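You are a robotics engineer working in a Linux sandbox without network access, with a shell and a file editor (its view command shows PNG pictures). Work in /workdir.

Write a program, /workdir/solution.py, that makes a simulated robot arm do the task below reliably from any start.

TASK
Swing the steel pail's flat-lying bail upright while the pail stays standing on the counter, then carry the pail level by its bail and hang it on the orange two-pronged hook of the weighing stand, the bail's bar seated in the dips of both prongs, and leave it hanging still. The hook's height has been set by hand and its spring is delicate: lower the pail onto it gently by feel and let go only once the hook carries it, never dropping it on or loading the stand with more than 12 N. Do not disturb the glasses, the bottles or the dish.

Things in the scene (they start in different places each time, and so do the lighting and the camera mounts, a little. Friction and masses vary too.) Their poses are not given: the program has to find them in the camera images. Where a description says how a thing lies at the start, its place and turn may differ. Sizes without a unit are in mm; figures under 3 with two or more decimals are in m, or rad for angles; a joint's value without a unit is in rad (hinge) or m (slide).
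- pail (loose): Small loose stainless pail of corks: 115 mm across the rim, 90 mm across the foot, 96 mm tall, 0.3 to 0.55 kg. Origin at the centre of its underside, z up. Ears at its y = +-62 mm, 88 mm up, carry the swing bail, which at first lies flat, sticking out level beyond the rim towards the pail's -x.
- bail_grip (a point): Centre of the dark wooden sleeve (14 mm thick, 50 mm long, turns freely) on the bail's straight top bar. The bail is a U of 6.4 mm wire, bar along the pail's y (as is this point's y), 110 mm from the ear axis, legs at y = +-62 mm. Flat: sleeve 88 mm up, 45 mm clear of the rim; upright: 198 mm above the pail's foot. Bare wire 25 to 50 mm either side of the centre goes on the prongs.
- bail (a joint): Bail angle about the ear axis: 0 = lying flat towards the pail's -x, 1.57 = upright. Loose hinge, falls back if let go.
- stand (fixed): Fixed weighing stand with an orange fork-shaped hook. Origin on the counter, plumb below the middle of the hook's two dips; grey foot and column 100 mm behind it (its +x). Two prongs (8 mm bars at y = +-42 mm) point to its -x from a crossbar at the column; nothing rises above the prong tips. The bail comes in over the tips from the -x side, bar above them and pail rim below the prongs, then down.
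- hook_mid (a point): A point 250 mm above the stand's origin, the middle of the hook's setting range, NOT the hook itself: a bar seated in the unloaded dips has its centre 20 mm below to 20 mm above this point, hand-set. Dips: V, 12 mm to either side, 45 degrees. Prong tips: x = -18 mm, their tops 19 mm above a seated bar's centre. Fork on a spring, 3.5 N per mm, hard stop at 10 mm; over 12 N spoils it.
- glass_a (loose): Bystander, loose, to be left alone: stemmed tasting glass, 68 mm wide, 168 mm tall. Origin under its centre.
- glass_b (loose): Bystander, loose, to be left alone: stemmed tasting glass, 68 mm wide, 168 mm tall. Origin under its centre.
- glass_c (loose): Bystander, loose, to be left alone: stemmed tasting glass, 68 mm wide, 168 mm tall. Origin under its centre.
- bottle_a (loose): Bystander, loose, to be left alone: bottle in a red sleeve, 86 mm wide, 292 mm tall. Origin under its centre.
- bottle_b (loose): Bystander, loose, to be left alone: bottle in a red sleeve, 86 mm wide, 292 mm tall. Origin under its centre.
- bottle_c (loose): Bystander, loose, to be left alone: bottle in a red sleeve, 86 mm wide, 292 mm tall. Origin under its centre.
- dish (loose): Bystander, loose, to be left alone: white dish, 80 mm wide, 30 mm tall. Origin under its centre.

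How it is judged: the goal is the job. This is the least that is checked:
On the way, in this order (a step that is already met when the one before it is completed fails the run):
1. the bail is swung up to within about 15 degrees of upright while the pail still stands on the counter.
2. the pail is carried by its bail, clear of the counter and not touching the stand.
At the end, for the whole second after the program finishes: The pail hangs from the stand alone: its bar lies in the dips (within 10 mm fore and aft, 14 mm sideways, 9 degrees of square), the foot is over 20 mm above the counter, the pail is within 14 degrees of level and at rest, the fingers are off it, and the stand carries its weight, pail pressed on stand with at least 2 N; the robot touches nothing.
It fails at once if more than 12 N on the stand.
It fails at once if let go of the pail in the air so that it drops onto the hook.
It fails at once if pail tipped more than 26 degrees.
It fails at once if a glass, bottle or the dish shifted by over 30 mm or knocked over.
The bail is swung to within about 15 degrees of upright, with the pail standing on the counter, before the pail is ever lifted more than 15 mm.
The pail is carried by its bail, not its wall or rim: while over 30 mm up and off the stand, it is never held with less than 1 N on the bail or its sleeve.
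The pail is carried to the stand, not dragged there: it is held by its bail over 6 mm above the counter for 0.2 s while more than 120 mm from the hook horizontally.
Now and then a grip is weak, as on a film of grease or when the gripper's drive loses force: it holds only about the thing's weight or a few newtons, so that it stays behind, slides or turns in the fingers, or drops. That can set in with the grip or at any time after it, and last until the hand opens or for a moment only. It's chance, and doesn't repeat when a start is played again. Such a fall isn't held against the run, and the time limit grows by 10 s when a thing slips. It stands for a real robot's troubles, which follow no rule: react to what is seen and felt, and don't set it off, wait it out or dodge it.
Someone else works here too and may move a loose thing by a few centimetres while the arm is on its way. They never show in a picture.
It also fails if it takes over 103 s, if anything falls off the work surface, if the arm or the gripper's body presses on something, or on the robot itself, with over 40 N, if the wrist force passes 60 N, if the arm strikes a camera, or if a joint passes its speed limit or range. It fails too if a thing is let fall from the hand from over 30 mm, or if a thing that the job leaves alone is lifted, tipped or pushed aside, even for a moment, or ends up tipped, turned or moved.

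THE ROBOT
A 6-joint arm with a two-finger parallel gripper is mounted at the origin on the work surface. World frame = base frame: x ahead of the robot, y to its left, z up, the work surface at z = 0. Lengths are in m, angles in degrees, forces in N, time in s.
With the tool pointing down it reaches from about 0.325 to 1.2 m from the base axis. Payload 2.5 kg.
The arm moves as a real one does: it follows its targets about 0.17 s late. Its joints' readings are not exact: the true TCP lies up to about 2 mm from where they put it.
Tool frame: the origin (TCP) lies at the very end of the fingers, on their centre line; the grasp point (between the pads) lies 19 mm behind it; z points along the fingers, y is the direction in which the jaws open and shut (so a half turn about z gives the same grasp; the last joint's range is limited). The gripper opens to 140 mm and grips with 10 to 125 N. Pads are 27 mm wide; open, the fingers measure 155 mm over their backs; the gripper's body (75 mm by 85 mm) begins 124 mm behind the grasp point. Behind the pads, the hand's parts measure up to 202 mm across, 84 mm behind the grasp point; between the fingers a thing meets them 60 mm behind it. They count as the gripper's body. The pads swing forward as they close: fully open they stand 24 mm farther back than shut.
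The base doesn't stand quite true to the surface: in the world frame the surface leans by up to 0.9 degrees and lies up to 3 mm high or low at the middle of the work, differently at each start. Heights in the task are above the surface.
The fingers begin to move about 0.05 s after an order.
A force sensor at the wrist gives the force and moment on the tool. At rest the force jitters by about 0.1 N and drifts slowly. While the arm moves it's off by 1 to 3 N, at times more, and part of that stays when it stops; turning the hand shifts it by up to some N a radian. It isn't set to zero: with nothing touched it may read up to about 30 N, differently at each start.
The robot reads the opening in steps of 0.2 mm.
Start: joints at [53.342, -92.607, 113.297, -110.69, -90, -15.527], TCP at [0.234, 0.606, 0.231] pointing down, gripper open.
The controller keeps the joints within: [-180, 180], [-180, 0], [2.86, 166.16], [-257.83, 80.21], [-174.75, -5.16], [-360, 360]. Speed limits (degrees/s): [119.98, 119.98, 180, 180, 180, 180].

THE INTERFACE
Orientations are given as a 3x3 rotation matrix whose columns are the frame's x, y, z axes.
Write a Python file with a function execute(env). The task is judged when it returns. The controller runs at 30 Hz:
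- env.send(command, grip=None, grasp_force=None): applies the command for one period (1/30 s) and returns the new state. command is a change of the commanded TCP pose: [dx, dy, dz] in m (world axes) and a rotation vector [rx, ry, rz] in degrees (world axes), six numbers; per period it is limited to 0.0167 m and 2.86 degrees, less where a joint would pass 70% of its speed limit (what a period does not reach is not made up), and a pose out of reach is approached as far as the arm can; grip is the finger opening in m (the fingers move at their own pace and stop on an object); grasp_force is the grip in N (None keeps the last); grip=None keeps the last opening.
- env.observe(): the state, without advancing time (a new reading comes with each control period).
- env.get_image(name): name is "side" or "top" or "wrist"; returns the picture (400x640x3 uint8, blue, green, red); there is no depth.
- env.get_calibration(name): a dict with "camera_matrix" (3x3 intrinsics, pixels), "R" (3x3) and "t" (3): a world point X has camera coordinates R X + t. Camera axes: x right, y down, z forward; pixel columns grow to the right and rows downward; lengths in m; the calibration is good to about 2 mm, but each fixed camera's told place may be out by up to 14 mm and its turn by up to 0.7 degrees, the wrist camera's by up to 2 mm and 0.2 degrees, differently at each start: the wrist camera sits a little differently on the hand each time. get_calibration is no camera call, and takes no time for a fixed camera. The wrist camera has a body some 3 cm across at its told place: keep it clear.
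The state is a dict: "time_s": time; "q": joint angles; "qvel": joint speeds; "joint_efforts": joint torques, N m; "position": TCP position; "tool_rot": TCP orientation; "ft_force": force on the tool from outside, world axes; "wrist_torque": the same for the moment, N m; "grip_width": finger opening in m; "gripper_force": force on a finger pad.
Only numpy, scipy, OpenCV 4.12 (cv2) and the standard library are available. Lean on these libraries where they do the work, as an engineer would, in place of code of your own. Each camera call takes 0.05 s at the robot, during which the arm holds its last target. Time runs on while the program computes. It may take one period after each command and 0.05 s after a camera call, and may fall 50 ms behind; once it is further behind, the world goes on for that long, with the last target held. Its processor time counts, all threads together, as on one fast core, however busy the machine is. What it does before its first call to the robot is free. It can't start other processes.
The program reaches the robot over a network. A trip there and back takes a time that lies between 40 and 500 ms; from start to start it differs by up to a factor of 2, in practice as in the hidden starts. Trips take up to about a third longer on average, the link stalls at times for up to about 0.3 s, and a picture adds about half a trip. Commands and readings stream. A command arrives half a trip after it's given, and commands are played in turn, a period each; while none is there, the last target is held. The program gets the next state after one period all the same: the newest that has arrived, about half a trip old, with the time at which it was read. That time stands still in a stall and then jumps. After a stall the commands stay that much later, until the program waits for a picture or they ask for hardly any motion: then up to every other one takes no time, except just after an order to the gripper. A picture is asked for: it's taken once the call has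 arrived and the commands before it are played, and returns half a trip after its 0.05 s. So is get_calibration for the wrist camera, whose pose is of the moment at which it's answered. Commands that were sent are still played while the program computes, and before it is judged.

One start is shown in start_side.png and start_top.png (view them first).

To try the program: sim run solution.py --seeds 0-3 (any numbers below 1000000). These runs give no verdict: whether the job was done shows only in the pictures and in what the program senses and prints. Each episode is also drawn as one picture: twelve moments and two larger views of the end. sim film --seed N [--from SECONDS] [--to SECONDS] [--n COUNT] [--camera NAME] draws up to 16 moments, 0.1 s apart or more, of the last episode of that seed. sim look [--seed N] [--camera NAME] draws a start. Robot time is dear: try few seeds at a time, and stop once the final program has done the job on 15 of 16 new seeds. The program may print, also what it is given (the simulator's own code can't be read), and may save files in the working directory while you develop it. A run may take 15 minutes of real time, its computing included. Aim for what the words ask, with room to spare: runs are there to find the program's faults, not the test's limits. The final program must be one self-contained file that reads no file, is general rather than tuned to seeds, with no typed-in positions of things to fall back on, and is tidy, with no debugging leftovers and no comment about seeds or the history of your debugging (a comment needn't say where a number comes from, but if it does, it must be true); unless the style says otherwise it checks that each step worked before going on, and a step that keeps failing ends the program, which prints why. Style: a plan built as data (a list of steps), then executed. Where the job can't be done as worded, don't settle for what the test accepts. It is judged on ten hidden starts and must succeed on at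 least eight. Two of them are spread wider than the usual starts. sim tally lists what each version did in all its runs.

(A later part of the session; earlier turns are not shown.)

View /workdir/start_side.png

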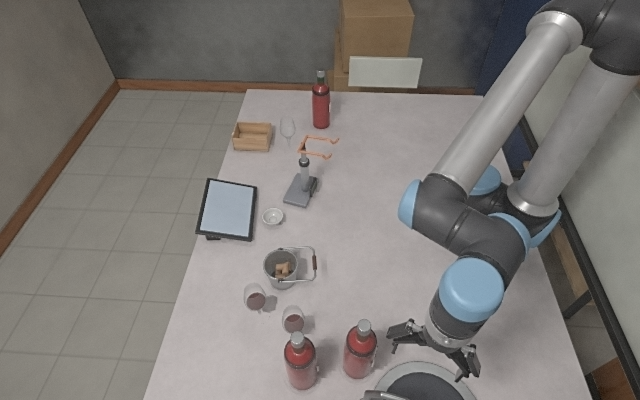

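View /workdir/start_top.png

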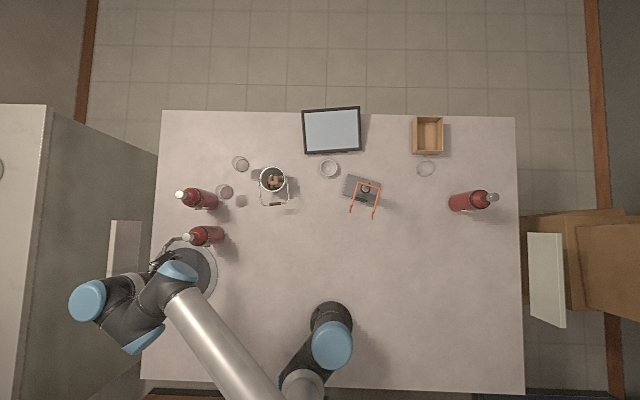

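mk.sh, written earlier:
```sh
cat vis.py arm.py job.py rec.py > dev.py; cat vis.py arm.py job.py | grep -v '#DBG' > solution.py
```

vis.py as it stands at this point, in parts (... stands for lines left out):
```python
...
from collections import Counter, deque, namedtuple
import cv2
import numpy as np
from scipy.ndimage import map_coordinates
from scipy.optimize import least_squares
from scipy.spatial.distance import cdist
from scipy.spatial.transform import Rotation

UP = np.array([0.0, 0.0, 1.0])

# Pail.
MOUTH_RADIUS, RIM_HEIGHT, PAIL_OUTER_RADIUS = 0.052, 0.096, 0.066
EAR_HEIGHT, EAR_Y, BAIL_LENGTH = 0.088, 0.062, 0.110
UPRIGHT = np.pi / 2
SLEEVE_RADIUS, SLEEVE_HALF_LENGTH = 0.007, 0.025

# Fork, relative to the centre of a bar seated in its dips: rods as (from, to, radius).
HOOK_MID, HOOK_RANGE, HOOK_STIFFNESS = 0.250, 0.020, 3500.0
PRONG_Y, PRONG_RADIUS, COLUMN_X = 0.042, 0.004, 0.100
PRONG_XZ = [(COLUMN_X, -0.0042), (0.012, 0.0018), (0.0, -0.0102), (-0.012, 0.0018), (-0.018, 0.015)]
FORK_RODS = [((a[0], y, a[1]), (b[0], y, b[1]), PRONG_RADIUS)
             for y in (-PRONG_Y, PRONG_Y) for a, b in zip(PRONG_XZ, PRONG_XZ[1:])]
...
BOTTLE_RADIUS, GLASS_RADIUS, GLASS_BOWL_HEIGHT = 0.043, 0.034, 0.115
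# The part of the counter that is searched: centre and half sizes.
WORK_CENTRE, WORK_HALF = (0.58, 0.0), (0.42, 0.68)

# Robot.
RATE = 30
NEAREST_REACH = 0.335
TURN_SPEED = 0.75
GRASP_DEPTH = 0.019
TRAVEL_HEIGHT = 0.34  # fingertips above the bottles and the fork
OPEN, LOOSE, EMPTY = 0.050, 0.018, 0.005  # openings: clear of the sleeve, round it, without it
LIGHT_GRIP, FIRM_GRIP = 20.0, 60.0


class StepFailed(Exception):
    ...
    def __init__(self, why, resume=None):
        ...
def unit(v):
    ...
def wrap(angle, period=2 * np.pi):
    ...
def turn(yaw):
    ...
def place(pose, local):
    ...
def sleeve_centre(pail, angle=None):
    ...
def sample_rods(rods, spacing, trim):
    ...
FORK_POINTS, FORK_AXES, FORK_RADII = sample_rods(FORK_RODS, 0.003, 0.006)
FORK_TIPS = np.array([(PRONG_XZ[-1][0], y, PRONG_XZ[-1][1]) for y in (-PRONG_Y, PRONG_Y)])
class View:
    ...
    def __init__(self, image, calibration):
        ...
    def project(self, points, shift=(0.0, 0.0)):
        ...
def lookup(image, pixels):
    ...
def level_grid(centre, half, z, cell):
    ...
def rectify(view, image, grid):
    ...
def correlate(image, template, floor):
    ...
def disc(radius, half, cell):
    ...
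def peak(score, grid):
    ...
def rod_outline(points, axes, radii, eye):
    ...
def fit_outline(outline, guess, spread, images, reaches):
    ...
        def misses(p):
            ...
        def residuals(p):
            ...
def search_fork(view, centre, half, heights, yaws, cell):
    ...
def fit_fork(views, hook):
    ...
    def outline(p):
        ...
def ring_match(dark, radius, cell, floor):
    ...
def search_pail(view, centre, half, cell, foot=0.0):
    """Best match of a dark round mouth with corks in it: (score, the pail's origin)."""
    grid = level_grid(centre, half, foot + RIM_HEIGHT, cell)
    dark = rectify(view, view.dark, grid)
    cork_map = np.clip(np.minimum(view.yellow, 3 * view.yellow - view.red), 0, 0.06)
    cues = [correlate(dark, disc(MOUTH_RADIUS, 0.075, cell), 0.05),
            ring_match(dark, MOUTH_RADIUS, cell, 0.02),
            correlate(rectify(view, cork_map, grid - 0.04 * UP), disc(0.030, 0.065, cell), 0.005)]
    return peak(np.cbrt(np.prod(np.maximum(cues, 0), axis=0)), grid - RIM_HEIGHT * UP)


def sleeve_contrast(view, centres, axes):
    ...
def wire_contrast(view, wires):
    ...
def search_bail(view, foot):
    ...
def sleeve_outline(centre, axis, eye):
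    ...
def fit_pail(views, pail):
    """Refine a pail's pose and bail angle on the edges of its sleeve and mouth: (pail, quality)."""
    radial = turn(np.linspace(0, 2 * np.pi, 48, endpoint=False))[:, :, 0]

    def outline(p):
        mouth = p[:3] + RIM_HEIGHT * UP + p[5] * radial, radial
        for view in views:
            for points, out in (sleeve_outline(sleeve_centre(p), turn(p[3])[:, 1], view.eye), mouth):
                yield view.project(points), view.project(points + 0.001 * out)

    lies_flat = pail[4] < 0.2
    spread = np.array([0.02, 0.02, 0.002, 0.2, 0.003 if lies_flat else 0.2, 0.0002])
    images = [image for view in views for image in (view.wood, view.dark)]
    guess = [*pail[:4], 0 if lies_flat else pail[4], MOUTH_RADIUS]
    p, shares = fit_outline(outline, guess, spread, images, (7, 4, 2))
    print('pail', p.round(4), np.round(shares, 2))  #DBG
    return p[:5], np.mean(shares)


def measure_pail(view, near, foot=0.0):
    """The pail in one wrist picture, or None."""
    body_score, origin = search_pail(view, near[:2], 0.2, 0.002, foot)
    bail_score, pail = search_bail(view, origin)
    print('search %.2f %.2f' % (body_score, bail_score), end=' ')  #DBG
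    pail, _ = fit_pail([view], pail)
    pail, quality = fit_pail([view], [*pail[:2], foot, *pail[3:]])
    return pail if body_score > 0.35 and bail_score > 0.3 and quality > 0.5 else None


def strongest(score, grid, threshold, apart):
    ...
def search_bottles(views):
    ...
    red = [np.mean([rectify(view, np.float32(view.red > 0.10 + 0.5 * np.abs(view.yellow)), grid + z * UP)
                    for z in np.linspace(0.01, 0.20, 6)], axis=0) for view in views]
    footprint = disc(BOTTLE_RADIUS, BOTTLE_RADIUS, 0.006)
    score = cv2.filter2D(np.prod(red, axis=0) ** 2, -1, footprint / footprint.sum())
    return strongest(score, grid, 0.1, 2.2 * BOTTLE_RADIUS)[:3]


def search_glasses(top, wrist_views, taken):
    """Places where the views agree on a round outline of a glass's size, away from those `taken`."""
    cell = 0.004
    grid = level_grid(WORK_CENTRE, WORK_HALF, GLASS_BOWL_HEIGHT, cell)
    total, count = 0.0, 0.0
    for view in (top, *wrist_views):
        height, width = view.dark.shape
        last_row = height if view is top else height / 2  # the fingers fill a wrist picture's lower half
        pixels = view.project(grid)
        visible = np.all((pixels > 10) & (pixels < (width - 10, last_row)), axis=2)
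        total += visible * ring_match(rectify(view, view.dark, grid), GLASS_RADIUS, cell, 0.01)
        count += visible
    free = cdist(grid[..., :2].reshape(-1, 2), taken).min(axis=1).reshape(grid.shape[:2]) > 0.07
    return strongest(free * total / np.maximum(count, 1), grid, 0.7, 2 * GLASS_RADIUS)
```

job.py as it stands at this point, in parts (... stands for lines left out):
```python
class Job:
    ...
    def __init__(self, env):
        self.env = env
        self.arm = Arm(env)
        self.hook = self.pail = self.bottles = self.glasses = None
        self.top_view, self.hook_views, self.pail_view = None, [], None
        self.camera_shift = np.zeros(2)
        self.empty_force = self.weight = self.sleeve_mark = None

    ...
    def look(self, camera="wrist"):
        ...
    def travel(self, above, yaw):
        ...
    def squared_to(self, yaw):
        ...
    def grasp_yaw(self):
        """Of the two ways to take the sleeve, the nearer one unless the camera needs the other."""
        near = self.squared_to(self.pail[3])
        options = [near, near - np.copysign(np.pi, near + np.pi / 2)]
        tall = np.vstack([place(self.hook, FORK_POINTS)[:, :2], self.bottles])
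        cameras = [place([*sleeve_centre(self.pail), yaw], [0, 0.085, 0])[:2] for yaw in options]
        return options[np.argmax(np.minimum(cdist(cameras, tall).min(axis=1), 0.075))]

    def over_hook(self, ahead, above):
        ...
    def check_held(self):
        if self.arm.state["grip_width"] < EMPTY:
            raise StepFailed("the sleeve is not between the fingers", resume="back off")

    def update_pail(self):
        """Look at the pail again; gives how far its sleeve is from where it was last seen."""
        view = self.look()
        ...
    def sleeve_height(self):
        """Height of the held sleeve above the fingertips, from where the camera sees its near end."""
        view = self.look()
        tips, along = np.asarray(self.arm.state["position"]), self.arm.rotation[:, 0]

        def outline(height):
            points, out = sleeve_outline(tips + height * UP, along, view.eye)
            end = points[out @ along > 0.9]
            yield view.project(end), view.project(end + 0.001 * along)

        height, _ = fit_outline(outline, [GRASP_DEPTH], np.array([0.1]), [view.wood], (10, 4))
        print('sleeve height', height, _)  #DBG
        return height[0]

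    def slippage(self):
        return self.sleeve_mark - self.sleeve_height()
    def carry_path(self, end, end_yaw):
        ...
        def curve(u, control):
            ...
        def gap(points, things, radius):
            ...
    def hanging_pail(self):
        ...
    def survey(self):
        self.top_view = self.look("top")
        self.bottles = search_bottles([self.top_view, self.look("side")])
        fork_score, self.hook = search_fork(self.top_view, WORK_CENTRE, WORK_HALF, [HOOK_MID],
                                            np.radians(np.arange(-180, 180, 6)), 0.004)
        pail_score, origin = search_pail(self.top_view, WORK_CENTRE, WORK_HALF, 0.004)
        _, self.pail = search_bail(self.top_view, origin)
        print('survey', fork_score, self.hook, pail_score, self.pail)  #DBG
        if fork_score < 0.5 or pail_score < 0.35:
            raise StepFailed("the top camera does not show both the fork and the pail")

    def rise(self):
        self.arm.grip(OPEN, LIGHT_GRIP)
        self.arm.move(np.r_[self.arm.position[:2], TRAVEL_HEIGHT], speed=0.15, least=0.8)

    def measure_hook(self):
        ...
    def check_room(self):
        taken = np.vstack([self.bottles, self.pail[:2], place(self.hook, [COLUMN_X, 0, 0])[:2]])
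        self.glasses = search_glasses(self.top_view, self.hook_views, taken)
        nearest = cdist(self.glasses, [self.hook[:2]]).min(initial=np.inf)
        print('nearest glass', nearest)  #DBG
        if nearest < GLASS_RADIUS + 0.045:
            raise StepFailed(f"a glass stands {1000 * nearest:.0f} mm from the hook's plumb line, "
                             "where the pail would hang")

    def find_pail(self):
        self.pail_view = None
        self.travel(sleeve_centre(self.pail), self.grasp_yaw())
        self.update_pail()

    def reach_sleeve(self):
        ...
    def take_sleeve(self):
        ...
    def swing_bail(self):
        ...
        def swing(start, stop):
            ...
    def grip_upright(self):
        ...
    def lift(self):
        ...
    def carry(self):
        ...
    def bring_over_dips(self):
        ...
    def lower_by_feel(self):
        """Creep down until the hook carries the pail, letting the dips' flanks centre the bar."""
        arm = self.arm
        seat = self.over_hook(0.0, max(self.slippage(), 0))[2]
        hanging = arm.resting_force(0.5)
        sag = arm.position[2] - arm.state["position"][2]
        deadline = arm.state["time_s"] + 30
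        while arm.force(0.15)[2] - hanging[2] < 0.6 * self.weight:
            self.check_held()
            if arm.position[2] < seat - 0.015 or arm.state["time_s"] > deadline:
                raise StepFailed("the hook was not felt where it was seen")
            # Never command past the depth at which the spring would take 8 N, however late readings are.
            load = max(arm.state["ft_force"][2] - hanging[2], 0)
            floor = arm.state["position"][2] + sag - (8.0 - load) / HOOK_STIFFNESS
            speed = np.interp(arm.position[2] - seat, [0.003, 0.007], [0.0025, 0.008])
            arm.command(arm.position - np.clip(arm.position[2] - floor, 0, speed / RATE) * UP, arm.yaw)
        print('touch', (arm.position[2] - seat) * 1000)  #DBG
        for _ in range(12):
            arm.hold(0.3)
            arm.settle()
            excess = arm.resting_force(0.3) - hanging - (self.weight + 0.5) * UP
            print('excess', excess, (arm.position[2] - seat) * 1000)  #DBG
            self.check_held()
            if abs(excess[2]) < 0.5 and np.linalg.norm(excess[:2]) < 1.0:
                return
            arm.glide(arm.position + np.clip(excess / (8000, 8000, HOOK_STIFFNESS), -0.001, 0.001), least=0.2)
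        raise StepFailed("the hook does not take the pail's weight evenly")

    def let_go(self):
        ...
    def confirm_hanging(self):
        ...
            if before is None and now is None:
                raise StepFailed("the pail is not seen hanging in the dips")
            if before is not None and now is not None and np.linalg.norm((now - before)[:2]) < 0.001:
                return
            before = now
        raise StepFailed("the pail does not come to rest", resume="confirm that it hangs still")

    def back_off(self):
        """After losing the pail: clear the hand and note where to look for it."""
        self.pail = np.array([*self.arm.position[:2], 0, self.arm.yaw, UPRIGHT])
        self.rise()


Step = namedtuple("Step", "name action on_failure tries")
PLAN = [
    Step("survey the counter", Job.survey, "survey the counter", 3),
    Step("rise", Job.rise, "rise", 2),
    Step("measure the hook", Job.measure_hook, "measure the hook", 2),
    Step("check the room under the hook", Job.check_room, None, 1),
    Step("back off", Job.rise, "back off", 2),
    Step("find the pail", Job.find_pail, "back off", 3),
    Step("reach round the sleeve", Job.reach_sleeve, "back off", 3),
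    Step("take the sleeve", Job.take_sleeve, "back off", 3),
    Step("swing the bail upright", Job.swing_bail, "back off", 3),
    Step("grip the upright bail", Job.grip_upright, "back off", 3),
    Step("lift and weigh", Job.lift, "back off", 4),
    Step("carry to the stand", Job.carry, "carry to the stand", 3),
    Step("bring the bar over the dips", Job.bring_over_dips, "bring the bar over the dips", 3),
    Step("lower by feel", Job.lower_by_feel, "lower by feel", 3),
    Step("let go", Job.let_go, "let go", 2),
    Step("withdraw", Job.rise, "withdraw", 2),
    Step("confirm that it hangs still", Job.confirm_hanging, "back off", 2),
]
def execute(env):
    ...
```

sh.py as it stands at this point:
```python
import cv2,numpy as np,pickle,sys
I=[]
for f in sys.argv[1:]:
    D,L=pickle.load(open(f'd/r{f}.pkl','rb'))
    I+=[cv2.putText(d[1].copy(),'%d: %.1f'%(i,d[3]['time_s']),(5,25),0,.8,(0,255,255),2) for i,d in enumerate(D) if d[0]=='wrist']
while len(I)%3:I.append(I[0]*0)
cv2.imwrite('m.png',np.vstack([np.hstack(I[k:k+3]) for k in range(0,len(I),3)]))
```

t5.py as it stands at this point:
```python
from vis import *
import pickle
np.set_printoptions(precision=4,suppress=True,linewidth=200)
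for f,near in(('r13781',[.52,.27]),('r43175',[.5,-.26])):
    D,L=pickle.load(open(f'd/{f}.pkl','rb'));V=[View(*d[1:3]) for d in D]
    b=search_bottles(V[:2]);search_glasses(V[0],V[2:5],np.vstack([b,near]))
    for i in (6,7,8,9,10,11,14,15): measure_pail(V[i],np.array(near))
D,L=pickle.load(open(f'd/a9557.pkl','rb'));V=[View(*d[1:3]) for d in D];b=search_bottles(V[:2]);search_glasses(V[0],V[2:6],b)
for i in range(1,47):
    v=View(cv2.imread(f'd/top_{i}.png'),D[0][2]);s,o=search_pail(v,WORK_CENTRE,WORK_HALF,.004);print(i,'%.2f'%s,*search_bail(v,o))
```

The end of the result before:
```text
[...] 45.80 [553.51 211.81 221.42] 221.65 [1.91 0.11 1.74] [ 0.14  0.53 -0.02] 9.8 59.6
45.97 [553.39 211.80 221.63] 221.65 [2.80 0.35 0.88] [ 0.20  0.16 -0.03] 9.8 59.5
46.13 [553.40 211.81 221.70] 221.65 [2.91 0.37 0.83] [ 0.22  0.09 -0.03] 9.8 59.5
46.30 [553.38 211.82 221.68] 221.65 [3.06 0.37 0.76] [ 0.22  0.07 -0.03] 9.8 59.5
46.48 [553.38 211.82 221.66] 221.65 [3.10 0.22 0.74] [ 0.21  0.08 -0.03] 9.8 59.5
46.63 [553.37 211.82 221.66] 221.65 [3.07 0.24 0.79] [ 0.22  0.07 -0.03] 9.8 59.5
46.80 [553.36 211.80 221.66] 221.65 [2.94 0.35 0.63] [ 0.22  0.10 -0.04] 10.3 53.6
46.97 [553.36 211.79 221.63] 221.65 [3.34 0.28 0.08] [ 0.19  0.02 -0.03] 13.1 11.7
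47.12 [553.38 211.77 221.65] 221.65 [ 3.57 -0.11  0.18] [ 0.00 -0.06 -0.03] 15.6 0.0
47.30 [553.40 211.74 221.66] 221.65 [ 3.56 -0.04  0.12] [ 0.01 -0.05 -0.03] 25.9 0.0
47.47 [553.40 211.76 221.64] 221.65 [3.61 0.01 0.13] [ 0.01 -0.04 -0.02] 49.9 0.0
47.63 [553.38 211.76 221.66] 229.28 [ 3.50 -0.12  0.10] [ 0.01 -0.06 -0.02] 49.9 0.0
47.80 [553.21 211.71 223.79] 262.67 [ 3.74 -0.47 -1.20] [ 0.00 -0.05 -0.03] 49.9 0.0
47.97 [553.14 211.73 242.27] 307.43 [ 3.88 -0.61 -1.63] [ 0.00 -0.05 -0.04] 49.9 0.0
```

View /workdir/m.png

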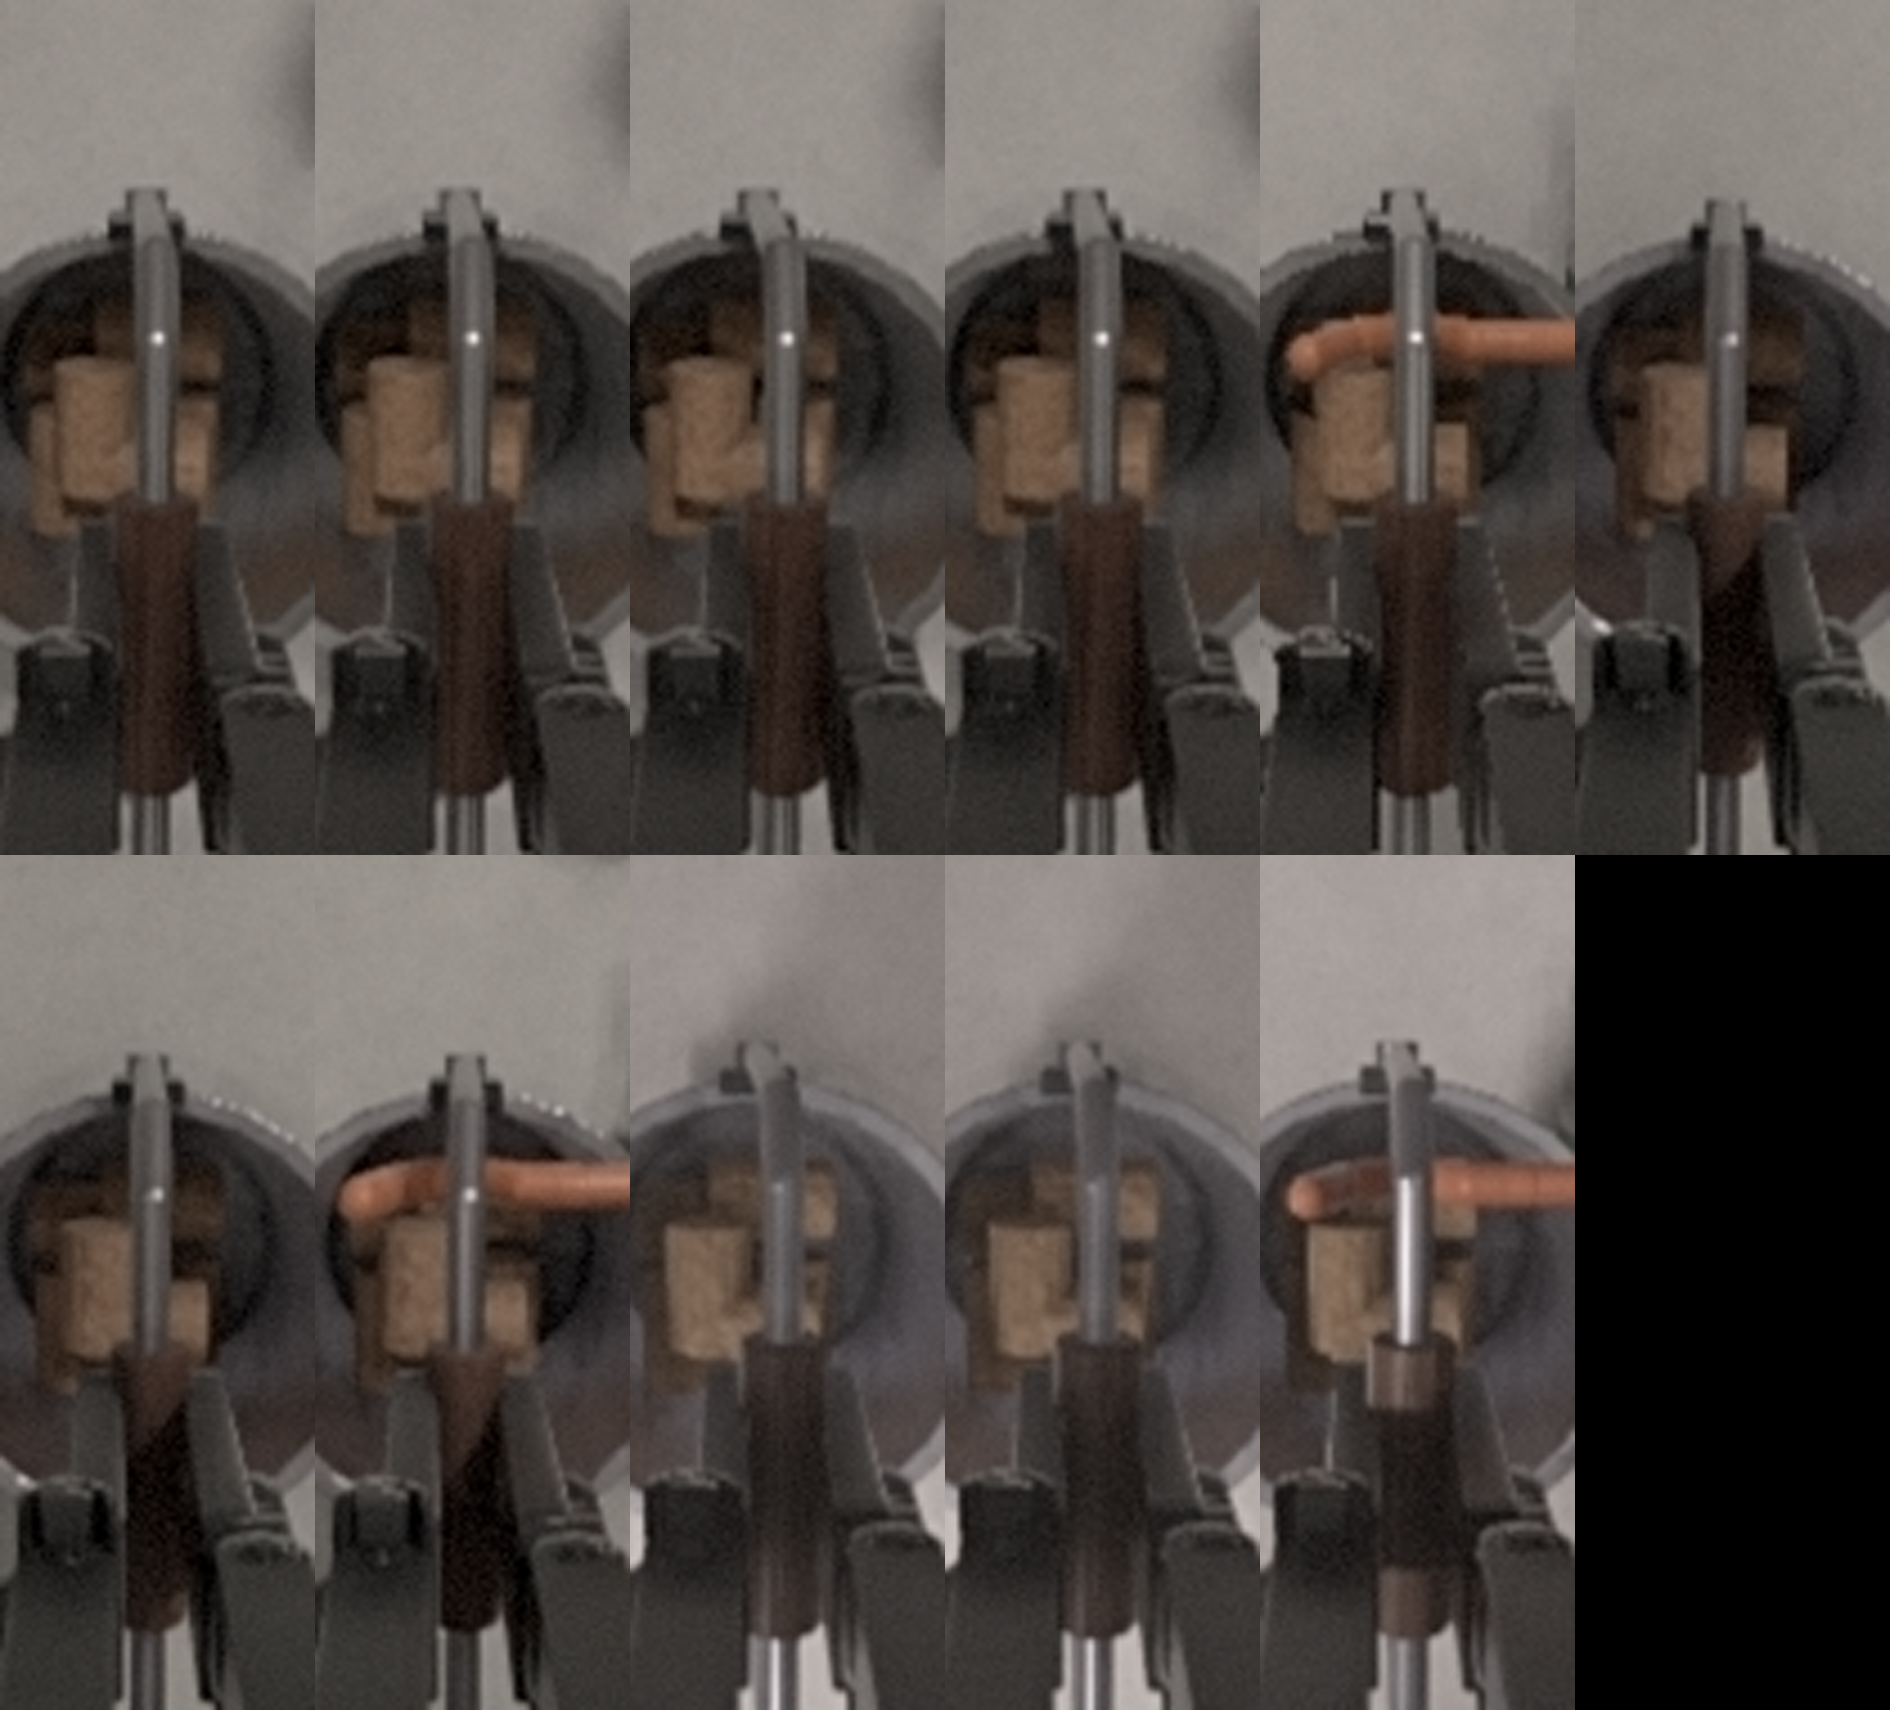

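```bash
cd /workdir; python3 - <<'E'
s=open('vis.py').read()
s=s.replace("MOUTH_RADIUS, RIM_HEIGHT, PAIL_OUTER_RADIUS = 0.052, 0.096, 0.066","MOUTH_RADIUS, RIM_RADIUS, RIM_HEIGHT = 0.052, 0.0575, 0.096\nPAIL_OUTER_RADIUS = 0.066  # over the ears")
s=s.replace("            ring_match(dark, MOUTH_RADIUS, cell, 0.02),\n","            np.mean([ring_match(dark, radius, cell, 0.02) for radius in (MOUTH_RADIUS, RIM_RADIUS)], axis=0),\n")
s=s.replace("""    p, shares = fit_outline(outline, guess, spread, images, (7, 4, 2))
""","""    fits = [fit_outline(outline, guess, spread, images, reaches) for reaches in ((2, 2, 2), (4, 2, 2), (7, 4, 2))]
    p, shares = max(fits, key=lambda fit: sum(fit[1]))
""")
s=s.replace("""    pail, _ = fit_pail([view], pail)
    pail, quality = fit_pail([view], [*pail[:2], foot, *pail[3:]])
""","""    searched_angle = pail[4]
    pail, quality = fit_pail([view], pail)
    if searched_angle > FLAT_BELOW > pail[4]:
        pail, quality = fit_pail([view], pail)
""").replace("pail[4] < 0.2","pail[4] < FLAT_BELOW").replace("UPRIGHT = np.pi / 2\n","UPRIGHT = np.pi / 2\nFLAT_BELOW = 0.2  # a bail seen below this angle is taken to lie flat\n")
a=s.index('def search_glasses')
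s=s[:a]+'''def glass_match(view, grid, cell, slack):
    """How well a glass's round bowl shows at each cell, allowing the camera to be out by `slack`."""
    match = ring_match(rectify(view, view.dark, grid), GLASS_RADIUS, cell, 0.01)
    return 0.1 * match + 0.9 * cv2.dilate(match, np.uint8(disc(slack, slack, cell) > 0))


def search_glasses(fixed_views, taken):
    """Likely places of glasses, away from those `taken`; a false one only costs a detour."""
    grid = level_grid(WORK_CENTRE, WORK_HALF, GLASS_BOWL_HEIGHT, 0.004)
    score = np.min([glass_match(view, grid, 0.004, 0.016) for view in fixed_views], axis=0)
    free = cdist(grid[..., :2].reshape(-1, 2), taken).min(axis=1).reshape(score.shape) > 0.075
    return strongest(free * score, grid, 0.3, 2 * GLASS_RADIUS)


def search_glasses_near(wrist_views, centre):
    """Glasses close to `centre` that at least two of three wrist views agree on."""
    grid = level_grid(centre, 0.12, GLASS_BOWL_HEIGHT, 0.002)
    score = np.median([glass_match(view, grid, 0.002, 0.004) for view in wrist_views], axis=0)
    return strongest(score, grid, 0.25, 2 * GLASS_RADIUS)

'''
open('vis.py','w').write(s)
s=open('job.py').read()
s=s.replace("its near end","its far end").replace("self.arm.rotation[:, 0]","-self.arm.rotation[:, 0]").replace("[view.wood], (10, 4))","[view.wood], (14, 5, 3))")
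open('job.py','w').write(s)
E
sh mk.sh
cat > t6.py <<'E'
import sys
from dev import *
import pickle,types
np.set_printoptions(precision=4,suppress=True,linewidth=200)
for f in sys.argv[1:]:
    D,L=pickle.load(open(f'd/r{f}.pkl','rb'));V=[View(*d[1:3]) for d in D]
    s,h=search_fork(V[0],WORK_CENTRE,WORK_HALF,[.25],np.radians(np.arange(-180,180,6)),.004);s,o=search_pail(V[0],WORK_CENTRE,WORK_HALF,.004)
    b=search_bottles(V[:2]);search_glasses(V[:2],np.vstack([b,o[:2],place(h,[.1,0,0])[:2]]));search_glasses_near(V[2:5],h[:2])
    for v,d in zip(V[5:-2],D[5:]):
        if d[3]['grip_width']>.03: measure_pail(v,o)
        else: Job.sleeve_height(types.SimpleNamespace(look=lambda:v,arm=types.SimpleNamespace(state=d[3],rotation=d[3]['tool_rot'])))
D,L=pickle.load(open(f'd/a9557.pkl','rb'));V=[View(*d[1:3]) for d in D];b=search_bottles(V[:2]);search_glasses(V[:2],b);search_glasses_near(V[2:3],[.6,.29])
E
python3 t6.py 13781 43175 74274
```

```text
  peak 0.71 [ 0.544 -0.534]  peak 0.49 [0.454 0.57 ]  peak 0.34 [0.544 0.612]  peak 0.13 [ 0.556 -0.63 ]
  peak 0.71 [0.648 0.424]  peak 0.62 [0.612 0.504]  peak 0.53 [0.416 0.504]  peak 0.44 [ 0.896 -0.336]  peak 0.43 [ 0.784 -0.336]  peak 0.42 [ 0.6   -0.124]  peak 0.40 [ 0.548 -0.456]  peak 0.39 [ 0.564 -0.36 ]  peak 0.39 [0.264 0.624]  peak 0.38 [ 0.656 -0.02 ]  peak 0.37 [0.248 0.528]  peak 0.35 [0.512 0.52 ]  peak 0.32 [ 0.992 -0.056]  peak 0.31 [0.388 0.44 ]  peak 0.31 [ 0.572 -0.604]
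  peak 0.41 [ 0.618  -0.2376]  peak 0.27 [ 0.576  -0.1656]
search 0.70 1.42 pail [ 0.5239  0.2759 -0.0007 -0.1576 -0.0005  0.052 ] [1.   0.98]
search 0.53 1.12 pail [ 0.5399  0.2657 -0.0012 -0.1674 -0.0015  0.0518] [0.95 0.85]
search 0.54 1.20 pail [ 0.5398  0.2653 -0.0009 -0.1707 -0.0014  0.0519] [0.95 0.83]
search 0.52 1.18 pail [ 0.5395  0.2652 -0.0007 -0.1689 -0.0026  0.0519] [0.95 0.77]
sleeve height [0.0233] [np.float64(1.0)]
sleeve height [0.0233] [np.float64(1.0)]
sleeve height [0.0232] [np.float64(1.0)]
sleeve height [0.0232] [np.float64(0.8333333333333334)]
sleeve height [0.0232] [np.float64(1.0)]
  peak 0.80 [ 0.556 -0.528]  peak 0.51 [0.4   0.534]  peak 0.35 [0.532 0.6  ]  peak 0.10 [ 0.568 -0.624]
  peak 0.69 [0.684 0.392]  peak 0.64 [0.584 0.496]  peak 0.49 [ 0.548 -0.444]  peak 0.46 [ 0.888 -0.368]  peak 0.46 [ 0.764 -0.364]  peak 0.43 [0.5 0.5]  peak 0.39 [0.576 0.144]  peak 0.39 [0.532 0.676]  peak 0.39 [ 0.524 -0.352]  peak 0.38 [0.624 0.284]  peak 0.38 [0.268 0.532]  peak 0.34 [ 0.464 -0.62 ]  peak 0.34 [ 0.936 -0.076]  peak 0.34 [ 0.768 -0.024]  peak 0.33 [0.656 0.076]  peak 0.33 [0.288 0.46 ]  peak 0.33 [0.268 0.648]  peak 0.32 [0.956 0.476]  peak 0.31 [0.88  0.164]  peak 0.31 [0.768 0.116]  peak 0.30 [0.96 0.28]
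  peak 0.44 [0.6069 0.1743]  peak 0.39 [0.5809 0.1083]  peak 0.33 [0.6469 0.3243]  peak 0.29 [0.6549 0.2363]
search 0.68 1.28 pail [ 0.5594 -0.2594 -0.0032  0.2131 -0.0005  0.0519] [1.   0.96]
search 0.64 1.21 pail [ 0.546  -0.2377 -0.0044  0.212  -0.0015  0.0521] [0.92 0.98]
search 0.58 1.07 pail [ 0.5447 -0.2337  0.0003  0.251  -0.0006  0.0523] [0.78 0.46]
search 0.55 1.22 pail [ 0.5458 -0.2379 -0.0042  0.2043 -0.0016  0.0522] [0.85 0.81]
sleeve height [0.0168] [np.float64(1.0)]
sleeve height [0.0165] [np.float64(1.0)]
sleeve height [0.0164] [np.float64(1.0)]
  peak 0.60 [ 0.562 -0.492]  peak 0.24 [0.466 0.558]  peak 0.19 [0.562 0.552]
  peak 0.57 [0.528 0.456]  peak 0.56 [0.624 0.476]  peak 0.49 [ 0.556 -0.416]  peak 0.45 [ 0.784 -0.352]  peak 0.45 [ 0.768 -0.24 ]  peak 0.41 [ 0.608 -0.172]  peak 0.38 [0.64  0.048]  peak 0.38 [ 0.744 -0.408]  peak 0.35 [0.272 0.616]  peak 0.35 [0.2   0.068]  peak 0.35 [0.212 0.508]  peak 0.34 [ 0.86  -0.348]  peak 0.33 [ 0.844 -0.24 ]  peak 0.32 [0.356 0.652]  peak 0.31 [0.52  0.616]  peak 0.30 [0.728 0.108]
  peak 0.42 [ 0.6129 -0.2457]
search 0.68 1.19 pail [ 0.6343  0.1804 -0.0033 -0.6162 -0.0006  0.052 ] [1.   0.98]
search 0.53 1.19 pail [ 0.6342  0.1798 -0.0031 -0.6106 -0.0013  0.052 ] [0.95 0.83]
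search 0.57 1.25 pail [ 0.6341  0.1796 -0.003  -0.6078 -0.002   0.052 ] [0.95 0.71]
sleeve height [0.0192] [np.float64(1.0)]
sleeve height [0.0191] [np.float64(0.8333333333333334)]
sleeve height [0.0194] [np.float64(0.8333333333333334)]
  peak 0.69 [ 0.598 -0.558]  peak 0.33 [0.406 0.54 ]  peak 0.32 [0.52  0.576]  peak 0.11 [ 0.568 -0.468]
  peak 0.55 [ 0.484 -0.284]  peak 0.54 [0.66  0.328]  peak 0.54 [0.568 0.348]  peak 0.48 [ 0.58  -0.456]  peak 0.45 [ 0.864 -0.348]  peak 0.44 [ 0.76  -0.368]  peak 0.38 [0.564 0.46 ]  peak 0.36 [ 0.52  -0.224]  peak 0.35 [0.728 0.316]  peak 0.35 [0.748 0.16 ]  peak 0.34 [0.784 0.22 ]  peak 0.34 [ 0.556 -0.284]  peak 0.34 [ 0.92  -0.052]  peak 0.34 [0.496 0.504]  peak 0.33 [0.72  0.248]  peak 0.33 [0.344 0.672]  peak 0.33 [ 0.708 -0.624]  peak 0.32 [0.64  0.112]  peak 0.32 [0.196 0.612]  peak 0.31 [ 0.804 -0.316]  peak 0.30 [0.752 0.092]  peak 0.30 [ 0.764 -0.016]
  peak 0.78 [0.594 0.338]  peak 0.53 [0.668 0.288]  peak 0.30 [0.636 0.41 ]
```

```bash
cd /workdir; python3 - <<'E'
s=open('vis.py').read()
a=s.index('    fits = [fit_outline(outline, guess');b=s.index("    p, shares = max(fits")
s=s[:a]+'''    # The rim's outer edge can be mistaken for the mouth, so one start comes from the sleeve alone.
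    by_sleeve, _ = fit_outline(lambda p: list(outline(p))[::2], guess, spread, images[::2], (7, 3))
    fits = [fit_outline(outline, start, spread, images, reaches)
            for start, reaches in ((by_sleeve, (2, 2, 2)), (guess, (2, 2, 2)), (guess, (5, 3, 2)))]
'''+s[b:]
a=s.index('def search_glasses(')
s=s[:a]+'''def search_glasses(fixed_views, hook_views, hook, taken):
    """Glasses other than at the places `taken`: (sure ones round the hook, likely ones elsewhere)."""
    def clear_of(places, grid, distance):
        return cdist(grid[..., :2].reshape(-1, 2), places).min(axis=1).reshape(grid.shape[:2]) > distance

    grid = level_grid(hook[:2], 0.15, GLASS_BOWL_HEIGHT, 0.002)
    score = np.median([glass_match(view, grid, 0.002, 0.004) for view in hook_views], axis=0)
    sure = strongest(score * clear_of(taken, grid, 0.06), grid, 0.53, 2 * GLASS_RADIUS)
    grid = level_grid(WORK_CENTRE, WORK_HALF, GLASS_BOWL_HEIGHT, 0.004)
    score = np.min([glass_match(view, grid, 0.004, 0.016) for view in fixed_views], axis=0)
    score *= clear_of(np.vstack([taken, sure, hook[:2]]), grid, 0.08)
    return sure, strongest(score, grid, 0.42, 2 * GLASS_RADIUS)

'''
open('vis.py','w').write(s)
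s=open('job.py').read()
s=s.replace("self.top_view, self.hook_views, self.pail_view = None, [], None","self.fixed_views, self.hook_views, self.pail_view = [], [], None")
s=s.replace('''        self.top_view = self.look("top")
        self.bottles = search_bottles([self.top_view, self.look("side")])
        fork_score, self.hook = search_fork(self.top_view,''','''        top = self.look("top")
        self.fixed_views = [top, self.look("side")]
        self.bottles = search_bottles(self.fixed_views)
        fork_score, self.hook = search_fork(top,''')
s=s.replace('''        self.glasses = search_glasses(self.top_view, self.hook_views, taken)
        nearest = cdist(self.glasses,''','''        sure, likely = search_glasses(self.fixed_views, self.hook_views, self.hook, taken)
        self.glasses = np.vstack([sure, likely])
        nearest = cdist(sure,''').replace("self.top_view","top")
s=s.replace('''        if self.arm.state["grip_width"] < EMPTY:
            raise StepFailed("the sleeve is not between the fingers", resume="back off")
''','''        if self.arm.state["grip_width"] < EMPTY:
            self.lost_at = np.array(self.arm.state["position"])
            if np.linalg.norm(self.lost_at[:2] - self.hook[:2]) < 0.04:
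                raise StepFailed("the pail slipped from the fingers over the hook", resume="withdraw")
            raise StepFailed("the sleeve is no longer between the fingers", resume="back off")
''').replace("self.weight = self.sleeve_mark = None","self.weight = self.sleeve_mark = self.lost_at = None")
s=s.replace('''        self.arm.move(np.r_[self.arm.position[:2], TRAVEL_HEIGHT], speed=0.15, least=0.8)
''','''        if self.arm.position[2] < TRAVEL_HEIGHT - 0.002:
            self.arm.move(np.r_[self.arm.position[:2], TRAVEL_HEIGHT], speed=0.15, least=0.9)
''')
s=s.replace('''        self.travel(sleeve_centre(self.pail), self.grasp_yaw())
        self.update_pail()
''','''        if self.lost_at is None:
            self.travel(sleeve_centre(self.pail), self.grasp_yaw())
        else:
            self.pail = np.array([*self.lost_at[:2], 0, self.arm.yaw, UPRIGHT])
            self.travel(place(self.pail, [0, -CAMERA_ASIDE, 0]), self.arm.yaw)
        self.update_pail()
        self.lost_at = None
''').replace("[0, 0.085, 0]","[0, CAMERA_ASIDE, 0]")
a=s.index("\n    def back_off");b=s.index("\n\nStep =")
s=s[:a]+s[b:]
s=s.replace("[0.003, 0.007], [0.0025, 0.008]","[0.0, 0.006], [0.003, 0.008]").replace("seat - 0.015","seat - 0.018")
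open('job.py','w').write(s)
E
sed -i 's/^GRASP_DEPTH = 0.019/GRASP_DEPTH = 0.019\nCAMERA_ASIDE = 0.085/' vis.py
sh mk.sh; sed -i '/search_glasses/d' t6.py; python3 t6.py 13781 43175 74274 | grep pail; sim run dev.py --seeds 1,16,39,42,44,15 | grep -v '^    =='
```

```text
search 0.70 1.42 pail [ 0.5239  0.2754 -0.0023 -0.1604 -0.0014  0.052 ] [1.   0.98]
search 0.53 1.12 pail [ 0.54    0.2656 -0.0016 -0.1648 -0.0034  0.0519] [0.95 0.85]
search 0.54 1.20 pail [ 0.5399  0.2653 -0.0011 -0.1682 -0.0028  0.0519] [0.95 0.83]
search 0.52 1.18 pail [ 0.5395  0.2653 -0.0009 -0.1672 -0.0038  0.0519] [0.95 0.75]
search 0.68 1.28 pail [ 0.5594 -0.2594 -0.0032  0.2131 -0.0005  0.0519] [1.   0.96]
search 0.64 1.21 pail [ 0.5462 -0.2378 -0.0048  0.2126 -0.0036  0.0522] [0.9  0.98]
search 0.58 1.07 pail [ 0.5462 -0.2379 -0.0047  0.2072 -0.0037  0.0523] [0.9  0.83]
search 0.55 1.22 pail [ 0.5458 -0.2379 -0.0042  0.2043 -0.0016  0.0522] [0.85 0.81]
search 0.68 1.19 pail [ 0.6343  0.1803 -0.004  -0.6157 -0.0014  0.052 ] [1.   0.98]
search 0.53 1.19 pail [ 0.6342  0.1797 -0.0032 -0.6099 -0.0024  0.052 ] [0.95 0.83]
search 0.57 1.25 pail [ 0.6341  0.1795 -0.0031 -0.6072 -0.0031  0.052 ] [0.95 0.71]
seed 1: ran (15.09 s, 0.58 s of it while the program computed)
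  peaks (forces smoothed over 0.04 s; joint_speed as a share of its limit): {'wrist_N': 1.81, 'joint_speed': 0.48}
  printed:
      peak 0.69 [ 0.598 -0.558]  peak 0.33 [0.406 0.54 ]  peak 0.32 [0.52  0.576]  peak 0.11 [ 0.568 -0.468]
    survey 0.8204094767570496 [ 0.5842  0.3082  0.25   -0.1047] 0.7707202526856513 [ 0.504  -0.284   0.      0.4189  0.    ]
    fork [ 0.6039  0.2953  0.2311 -0.0523  0.0194  0.0114  0.0022 -0.001  -0.0003] [1. 1. 1.]
      peak 0.67 [0.5919 0.3353]
      peak 0.48 [ 0.58  -0.456]  peak 0.45 [ 0.864 -0.348]  peak 0.44 [ 0.76  -0.368]
    nearest glass 0.04176122603564218
    Giving up at 'check the room under the hook': a glass stands 42 mm from the hook's plumb line, where the pail would hang.
    d/r29557.pkl
seed 16: ran (58.86 s, 2.92 s of it while the program computed)
  peaks (forces smoothed over 0.04 s; joint_speed as a share of its limit): {'wrist_N': 3.97, 'joint_speed': 0.47}; upsets: ['pail was moved 20 mm at 20.0 s']
  printed:
      peak 0.41 [ 0.604 -0.54 ]  peak 0.35 [0.508 0.534]  peak 0.26 [0.43  0.594]
    survey 0.8932317495346069 [0.5209 0.0717 0.25   0.2094] 0.684445715919603 [ 0.636  -0.12    0.      0.1047  0.    ]
    fork [ 0.5319  0.0792  0.2666  0.2147  0.0049  0.0042  0.0006 -0.0014 -0.0003] [1.   1.   0.99]
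    
      peak 0.71 [0.64  0.392]  peak 0.62 [0.628 0.496]  peak 0.55 [ 0.588 -0.428]  peak 0.47 [0.884 0.168]
    nearest glass inf
    search 0.64 1.29 pail [ 0.6497 -0.1069  0.0015  0.1511 -0.0009  0.0521] [1. 1.]
    search 0.45 1.07 pail [ 0.6679 -0.1115  0.0016  0.1419 -0.0018  0.052 ] [0.95 1.  ]
    search 0.42 1.12 pail [ 0.6679 -0.1119  0.0021  0.1418 -0.0013  0.0519] [0.92 0.83]
    pail [ 0.6679 -0.1117  0.0019  0.1413 -0.0027  0.052 ] [0.95 1.   0.92 0.85]
    search 0.36 1.15 pail [ 0.6677 -0.1122  0.0021  0.1388 -0.001   0.0519] [0.95 0.77]
    pail [ 0.6678 -0.1119  0.002   0.1401 -0.0011  0.052 ] [0.92 1.   0.92 0.77]
    sleeve height [0.0172] [np.float64(1.0)]
    sleeve height [0.0176] [np.float64(1.0)]
    weight 3.5581080376123806 -0.00035315566011522373 58.40312764048576
    path [ 0.6699 -0.1114  0.2329] [ 0.3016 -0.1125  0.2329] [0.4732 0.0664 0.2329] [0.3207 0.2185 0.044  0.0244 0.0365 0.0365]
    sleeve height [0.0174] [np.float64(1.0)]
    touch -4.785806743344417
    excess [-0.1374  0.4575  0.4924] -4.785806743344417
    search 0.58 0.72 pail [0.5318 0.0775 0.0671 0.2    1.58   0.052 ] [0.92 0.79]
    HANG [ 0.573  -1.6695 -1.5391] -0.8440296134764309
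    search 0.58 0.71 pail [ 0.5311  0.0758  0.0709 -2.9343  1.5523  0.0522] [0.85 0.71]
    HANG [ 0.5935 -3.2191  2.2745] -0.42188434412539966
    search 0.58 0.71 pail [0.5318 0.0774 0.0672 0.2063 1.5798 0.052 ] [0.9  0.79]
    HANG [ 0.5231 -1.7439 -1.49  ] -0.4803518985540845
    search 0.58 0.72 pail [ 0.5319  0.0768  0.0682 -2.804   1.5406  0.052 ] [0.78 0.79]
    HANG [ 2.8592 -1.9622 -0.4737] 7.041820757256473
    search 0.58 0.71 pail [0.5318 0.0773 0.0674 0.2067 1.5797 0.0519] [0.92 0.77]
    HANG [ 0.5221 -1.9111 -1.2146] -0.4591339418529543
    search 0.58 0.72 pail [ 0.5319  0.0772  0.0677 -2.9366  1.562   0.052 ] [0.92 0.81]
    HANG [ 0.5638 -1.947  -0.9789] -0.5554810247383388
    The pail hangs on the hook.
    d/r16056.pkl
seed 39: ran (31.71 s, 2.25 s of it while the program computed)
  peaks (forces smoothed over 0.04 s; joint_speed as a share of its limit): {'wrist_N': 1.8, 'joint_speed': 0.48}
  printed:
      peak 0.42 [ 0.556 -0.504]  peak 0.17 [0.382 0.516]  peak 0.14 [0.556 0.576]
    survey 0.8455758094787598 [ 0.6122  0.2922  0.25   -0.1047] 0.4765931505170202 [ 0.612  -0.232   0.     -0.0524  0.    ]
    fork [ 0.611   0.2911  0.263  -0.1603  0.0057  0.0198 -0.0001  0.0005 -0.0003] [1. 1. 1.]
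    
      peak 0.62 [0.636 0.48 ]  peak 0.52 [0.624 0.396]  peak 0.49 [ 0.572 -0.132]  peak 0.47 [0.868 0.168]  peak 0.46 [ 0.892 -0.42 ]
    nearest glass inf
    search 0.42 1.19 pail [ 0.6105 -0.2255 -0.0015 -0.0037 -0.0979  0.0517] [1. 1.]
    pail [ 0.6109 -0.2258 -0.0031 -0.0105 -0.0005  0.0518] [1. 1.]
    search 0.26 0.95 pail [ 0.742  -0.0349  0.0028  1.7106  0.5979  0.0522] [0.35 0.35]
    'reach round the sleeve' failed: the wrist camera does not see a standing pail. Going on from 'back off'.
    search 0.43 1.23 pail [ 0.6105 -0.2253 -0.0016 -0.0024 -0.1047  0.0517] [1. 1.]
    pail [ 0.611  -0.2256 -0.0031 -0.0089 -0.0005  0.0518] [1. 1.]
    search 0.30 0.86 pail [ 0.7448 -0.0343  0.0004  1.5616  0.5744  0.052 ] [0.35 0.31]
    'reach round the sleeve' failed: the wrist camera does not see a standing pail. Going on from 'back off'.
    search 0.43 1.23 pail [ 0.6105 -0.2253 -0.0017  0.0004 -0.1133  0.0517] [1. 1.]
    pail [ 0.611  -0.2256 -0.0034 -0.0091 -0.0005  0.0518] [1. 1.]
    search 0.26 0.96 pail [ 0.7474 -0.0334 -0.0009  1.5623  0.6297  0.052 ] [0.35 0.33]
    Giving up at 'reach round the sleeve': the wrist camera does not see a standing pail.
    d/r89178.pkl
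seed 42: ran (30.67 s, 1.74 s of it while the program computed)
  peaks (forces smoothed over 0.04 s; joint_speed as a share of its limit): {'wrist_N': 1.82, 'joint_speed': 0.47}
  printed:
      peak 0.45 [0.364 0.528]  peak 0.36 [0.502 0.588]  peak 0.18 [ 0.646 -0.528]
    survey 0.8534315824508667 [ 0.4202 -0.0722  0.25    0.1047] 0.7210384230536904 [0.656  0.168  0.     0.0524 0.    ]
    fork [ 0.418  -0.0706  0.2505  0.1752  0.0007  0.0129  0.0015 -0.0002 -0.0003] [1.   1.   0.98]
    
      peak 0.73 [0.64  0.388]  peak 0.72 [0.608 0.5  ]  peak 0.49 [ 0.888 -0.38 ]  peak 0.47 [ 0.744 -0.336]  peak 0.44 [ 0.616 -0.428]
    nearest glass inf
    search 0.62 1.32 pail [ 0.6503  0.1771  0.0013  0.0871 -0.001   0.0519] [1. 1.]
    search 0.31 1.07 pail [ 0.6493  0.176   0.0016  0.0859 -0.0016  0.0519] [0.95 0.85]
    'reach round the sleeve' failed: the wrist camera does not see a standing pail. Going on from 'back off'.
    search 0.59 1.31 pail [ 0.6503  0.1769  0.001   0.0849 -0.0011  0.0519] [1.   0.96]
    search 0.31 1.09 pail [ 0.6493  0.1761  0.0018  0.0866 -0.0016  0.0519] [0.95 0.85]
    'reach round the sleeve' failed: the wrist camera does not see a standing pail. Going on from 'back off'.
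    search 0.59 1.31 pail [ 0.6503  0.1769  0.0007  0.0866 -0.0011  0.0519] [1.   0.98]
    search 0.31 1.08 pail [ 0.6494  0.1758  0.0014  0.0864 -0.0024  0.052 ] [0.95 0.85]
    Giving up at 'reach round the sleeve': the wrist camera does not see a standing pail.
    d/r98555.pkl
seed 44: ran (55.23 s, 2.01 s of it while the program computed)
  peaks (forces smoothed over 0.04 s; joint_speed as a share of its limit): {'wrist_N': 5.66, 'joint_speed': 0.48}
  printed:
      peak 0.66 [ 0.556 -0.582]  peak 0.47 [0.388 0.57 ]  peak 0.33 [0.484 0.6  ]  peak 0.16 [ 0.562 -0.678]
    survey 0.8925174474716187 [ 0.4802 -0.0878  0.25   -0.1047] 0.6616335703449427 [0.532  0.072  0.     0.4712 0.4189]
    fork [ 0.4723 -0.0887  0.2568 -0.0946 -0.0053 -0.0001  0.0018 -0.0011 -0.0002] [1. 1. 1.]
    
      peak 0.58 [0.62  0.476]  peak 0.52 [ 0.892 -0.368]  peak 0.51 [0.676 0.424]  peak 0.42 [ 0.768 -0.36 ]
    nearest glass inf
    search 0.61 1.20 pail [ 0.5267  0.0826 -0.0022  0.5415 -0.0013  0.0519] [1. 1.]
    search 0.43 1.05 pail [ 0.525   0.0823 -0.0018  0.5385 -0.0032  0.0521] [0.95 0.88]
    pail [ 0.5256  0.0823 -0.0026  0.5421 -0.0036  0.0521] [1.   1.   0.95 0.88]
    search 0.44 1.16 pail [ 0.5247  0.0821 -0.002   0.5386 -0.0035  0.0522] [0.92 0.79]
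    pail [ 0.525   0.0821 -0.0025  0.5419 -0.0043  0.0523] [1.   1.   0.95 0.79]
    sleeve height [0.0173] [np.float64(1.0)]
    sleeve height [0.0173] [np.float64(1.0)]
    weight 5.337630775934222 -2.42943813080973e-05 58.385915011167526
    path [0.5273 0.0833 0.2284] [0.2599 0.1202 0.2284] [ 0.4126 -0.083   0.2284] [0.375  0.2717 0.044  0.0244 0.0365 0.0365]
    sleeve height [0.0173] [np.float64(1.0)]
    touch -4.52243571147673
    excess [-2.3732  0.9478  0.1081] -4.52243571147673
    excess [-0.5602 -0.0945 -0.3219] -4.4915588660449925
    search 0.54 0.89 pail [ 0.4737 -0.0885  0.0539  3.0363  1.582   0.052 ] [0.9 0.9]
    HANG [ 0.1586  0.306  -4.9513] -0.6149309760506719
    search 0.54 0.89 pail [ 0.4738 -0.0884  0.054  -0.108   1.5593  0.052 ] [0.88 0.9 ]
    HANG [ 0.1634  0.4254 -4.8007] -0.7702761734359523
    The pail hangs on the hook.
    d/r45050.pkl
seed 15: ran (35.19 s, 2.17 s of it while the program computed)
  peaks (forces smoothed over 0.04 s; joint_speed as a share of its limit): {'wrist_N': 1.8, 'joint_speed': 0.46}
  printed:
      peak 0.29 [0.424 0.588]  peak 0.25 [0.55  0.582]  peak 0.25 [ 0.592 -0.492]
    survey 0.826545238494873 [ 0.5122 -0.3358  0.25   -0.1047] 0.6991769280767939 [ 0.536   0.212   0.     -0.4712  0.    ]
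    fork [ 0.5098 -0.3365  0.2636 -0.0905  0.001   0.0124  0.0028 -0.0004 -0.0003] [1. 1. 1.]
    
      peak 0.70 [0.7   0.404]  peak 0.65 [0.532 0.488]  peak 0.51 [ 0.568 -0.268]  peak 0.45 [ 0.772 -0.344]  peak 0.45 [ 0.552 -0.42 ]  peak 0.44 [0.868 0.188]
    nearest glass inf
    search 0.47 1.14 pail [ 0.5351  0.2064 -0.0011 -0.4758 -0.0575  0.0517] [1. 1.]
    pail [ 0.5352  0.2062 -0.002  -0.4863 -0.0011  0.0518] [1. 1.]
    search 0.28 0.22 pail [ 0.7246  0.161   0.0004 -0.1462  0.5989  0.052 ] [0.2  0.27]
    'reach round the sleeve' failed: the wrist camera does not see a standing pail. Going on from 'back off'.
    search 0.47 1.11 pail [ 0.5351  0.2063 -0.0012 -0.4774 -0.0506  0.0517] [1. 1.]
    pail [ 0.5352  0.2061 -0.002  -0.4862 -0.001   0.0518] [1. 1.]
    search 0.32 0.20 pail [ 0.73    0.1719 -0.0009  0.0483  0.5697  0.052 ] [0.15 0.29]
    'reach round the sleeve' failed: the wrist camera does not see a standing pail. Going on from 'back off'.
    search 0.48 1.13 pail [ 0.5351  0.2063 -0.0011 -0.4748 -0.059   0.0517] [1. 1.]
    pail [ 0.5352  0.206  -0.0022 -0.4854 -0.0011  0.0518] [1. 1.]
    search 0.32 0.21 pail [ 0.733   0.1684 -0.0001  0.0926  0.543   0.052 ] [0.18 0.4 ]
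    Giving up at 'reach round the sleeve': the wrist camera does not see a standing pail.
    d/r8469.pkl
seed 1 drawn, picture: /workdir/pics/film_14_1.png
seed 15 drawn, picture: /workdir/pics/film_14_15.png
seed 16 drawn, picture: /workdir/pics/film_14_16.png
seed 39 drawn, picture: /workdir/pics/film_14_39.png
seed 42 drawn, picture: /workdir/pics/film_14_42.png
seed 44 drawn, picture: /workdir/pics/film_14_44.png
6 run
```

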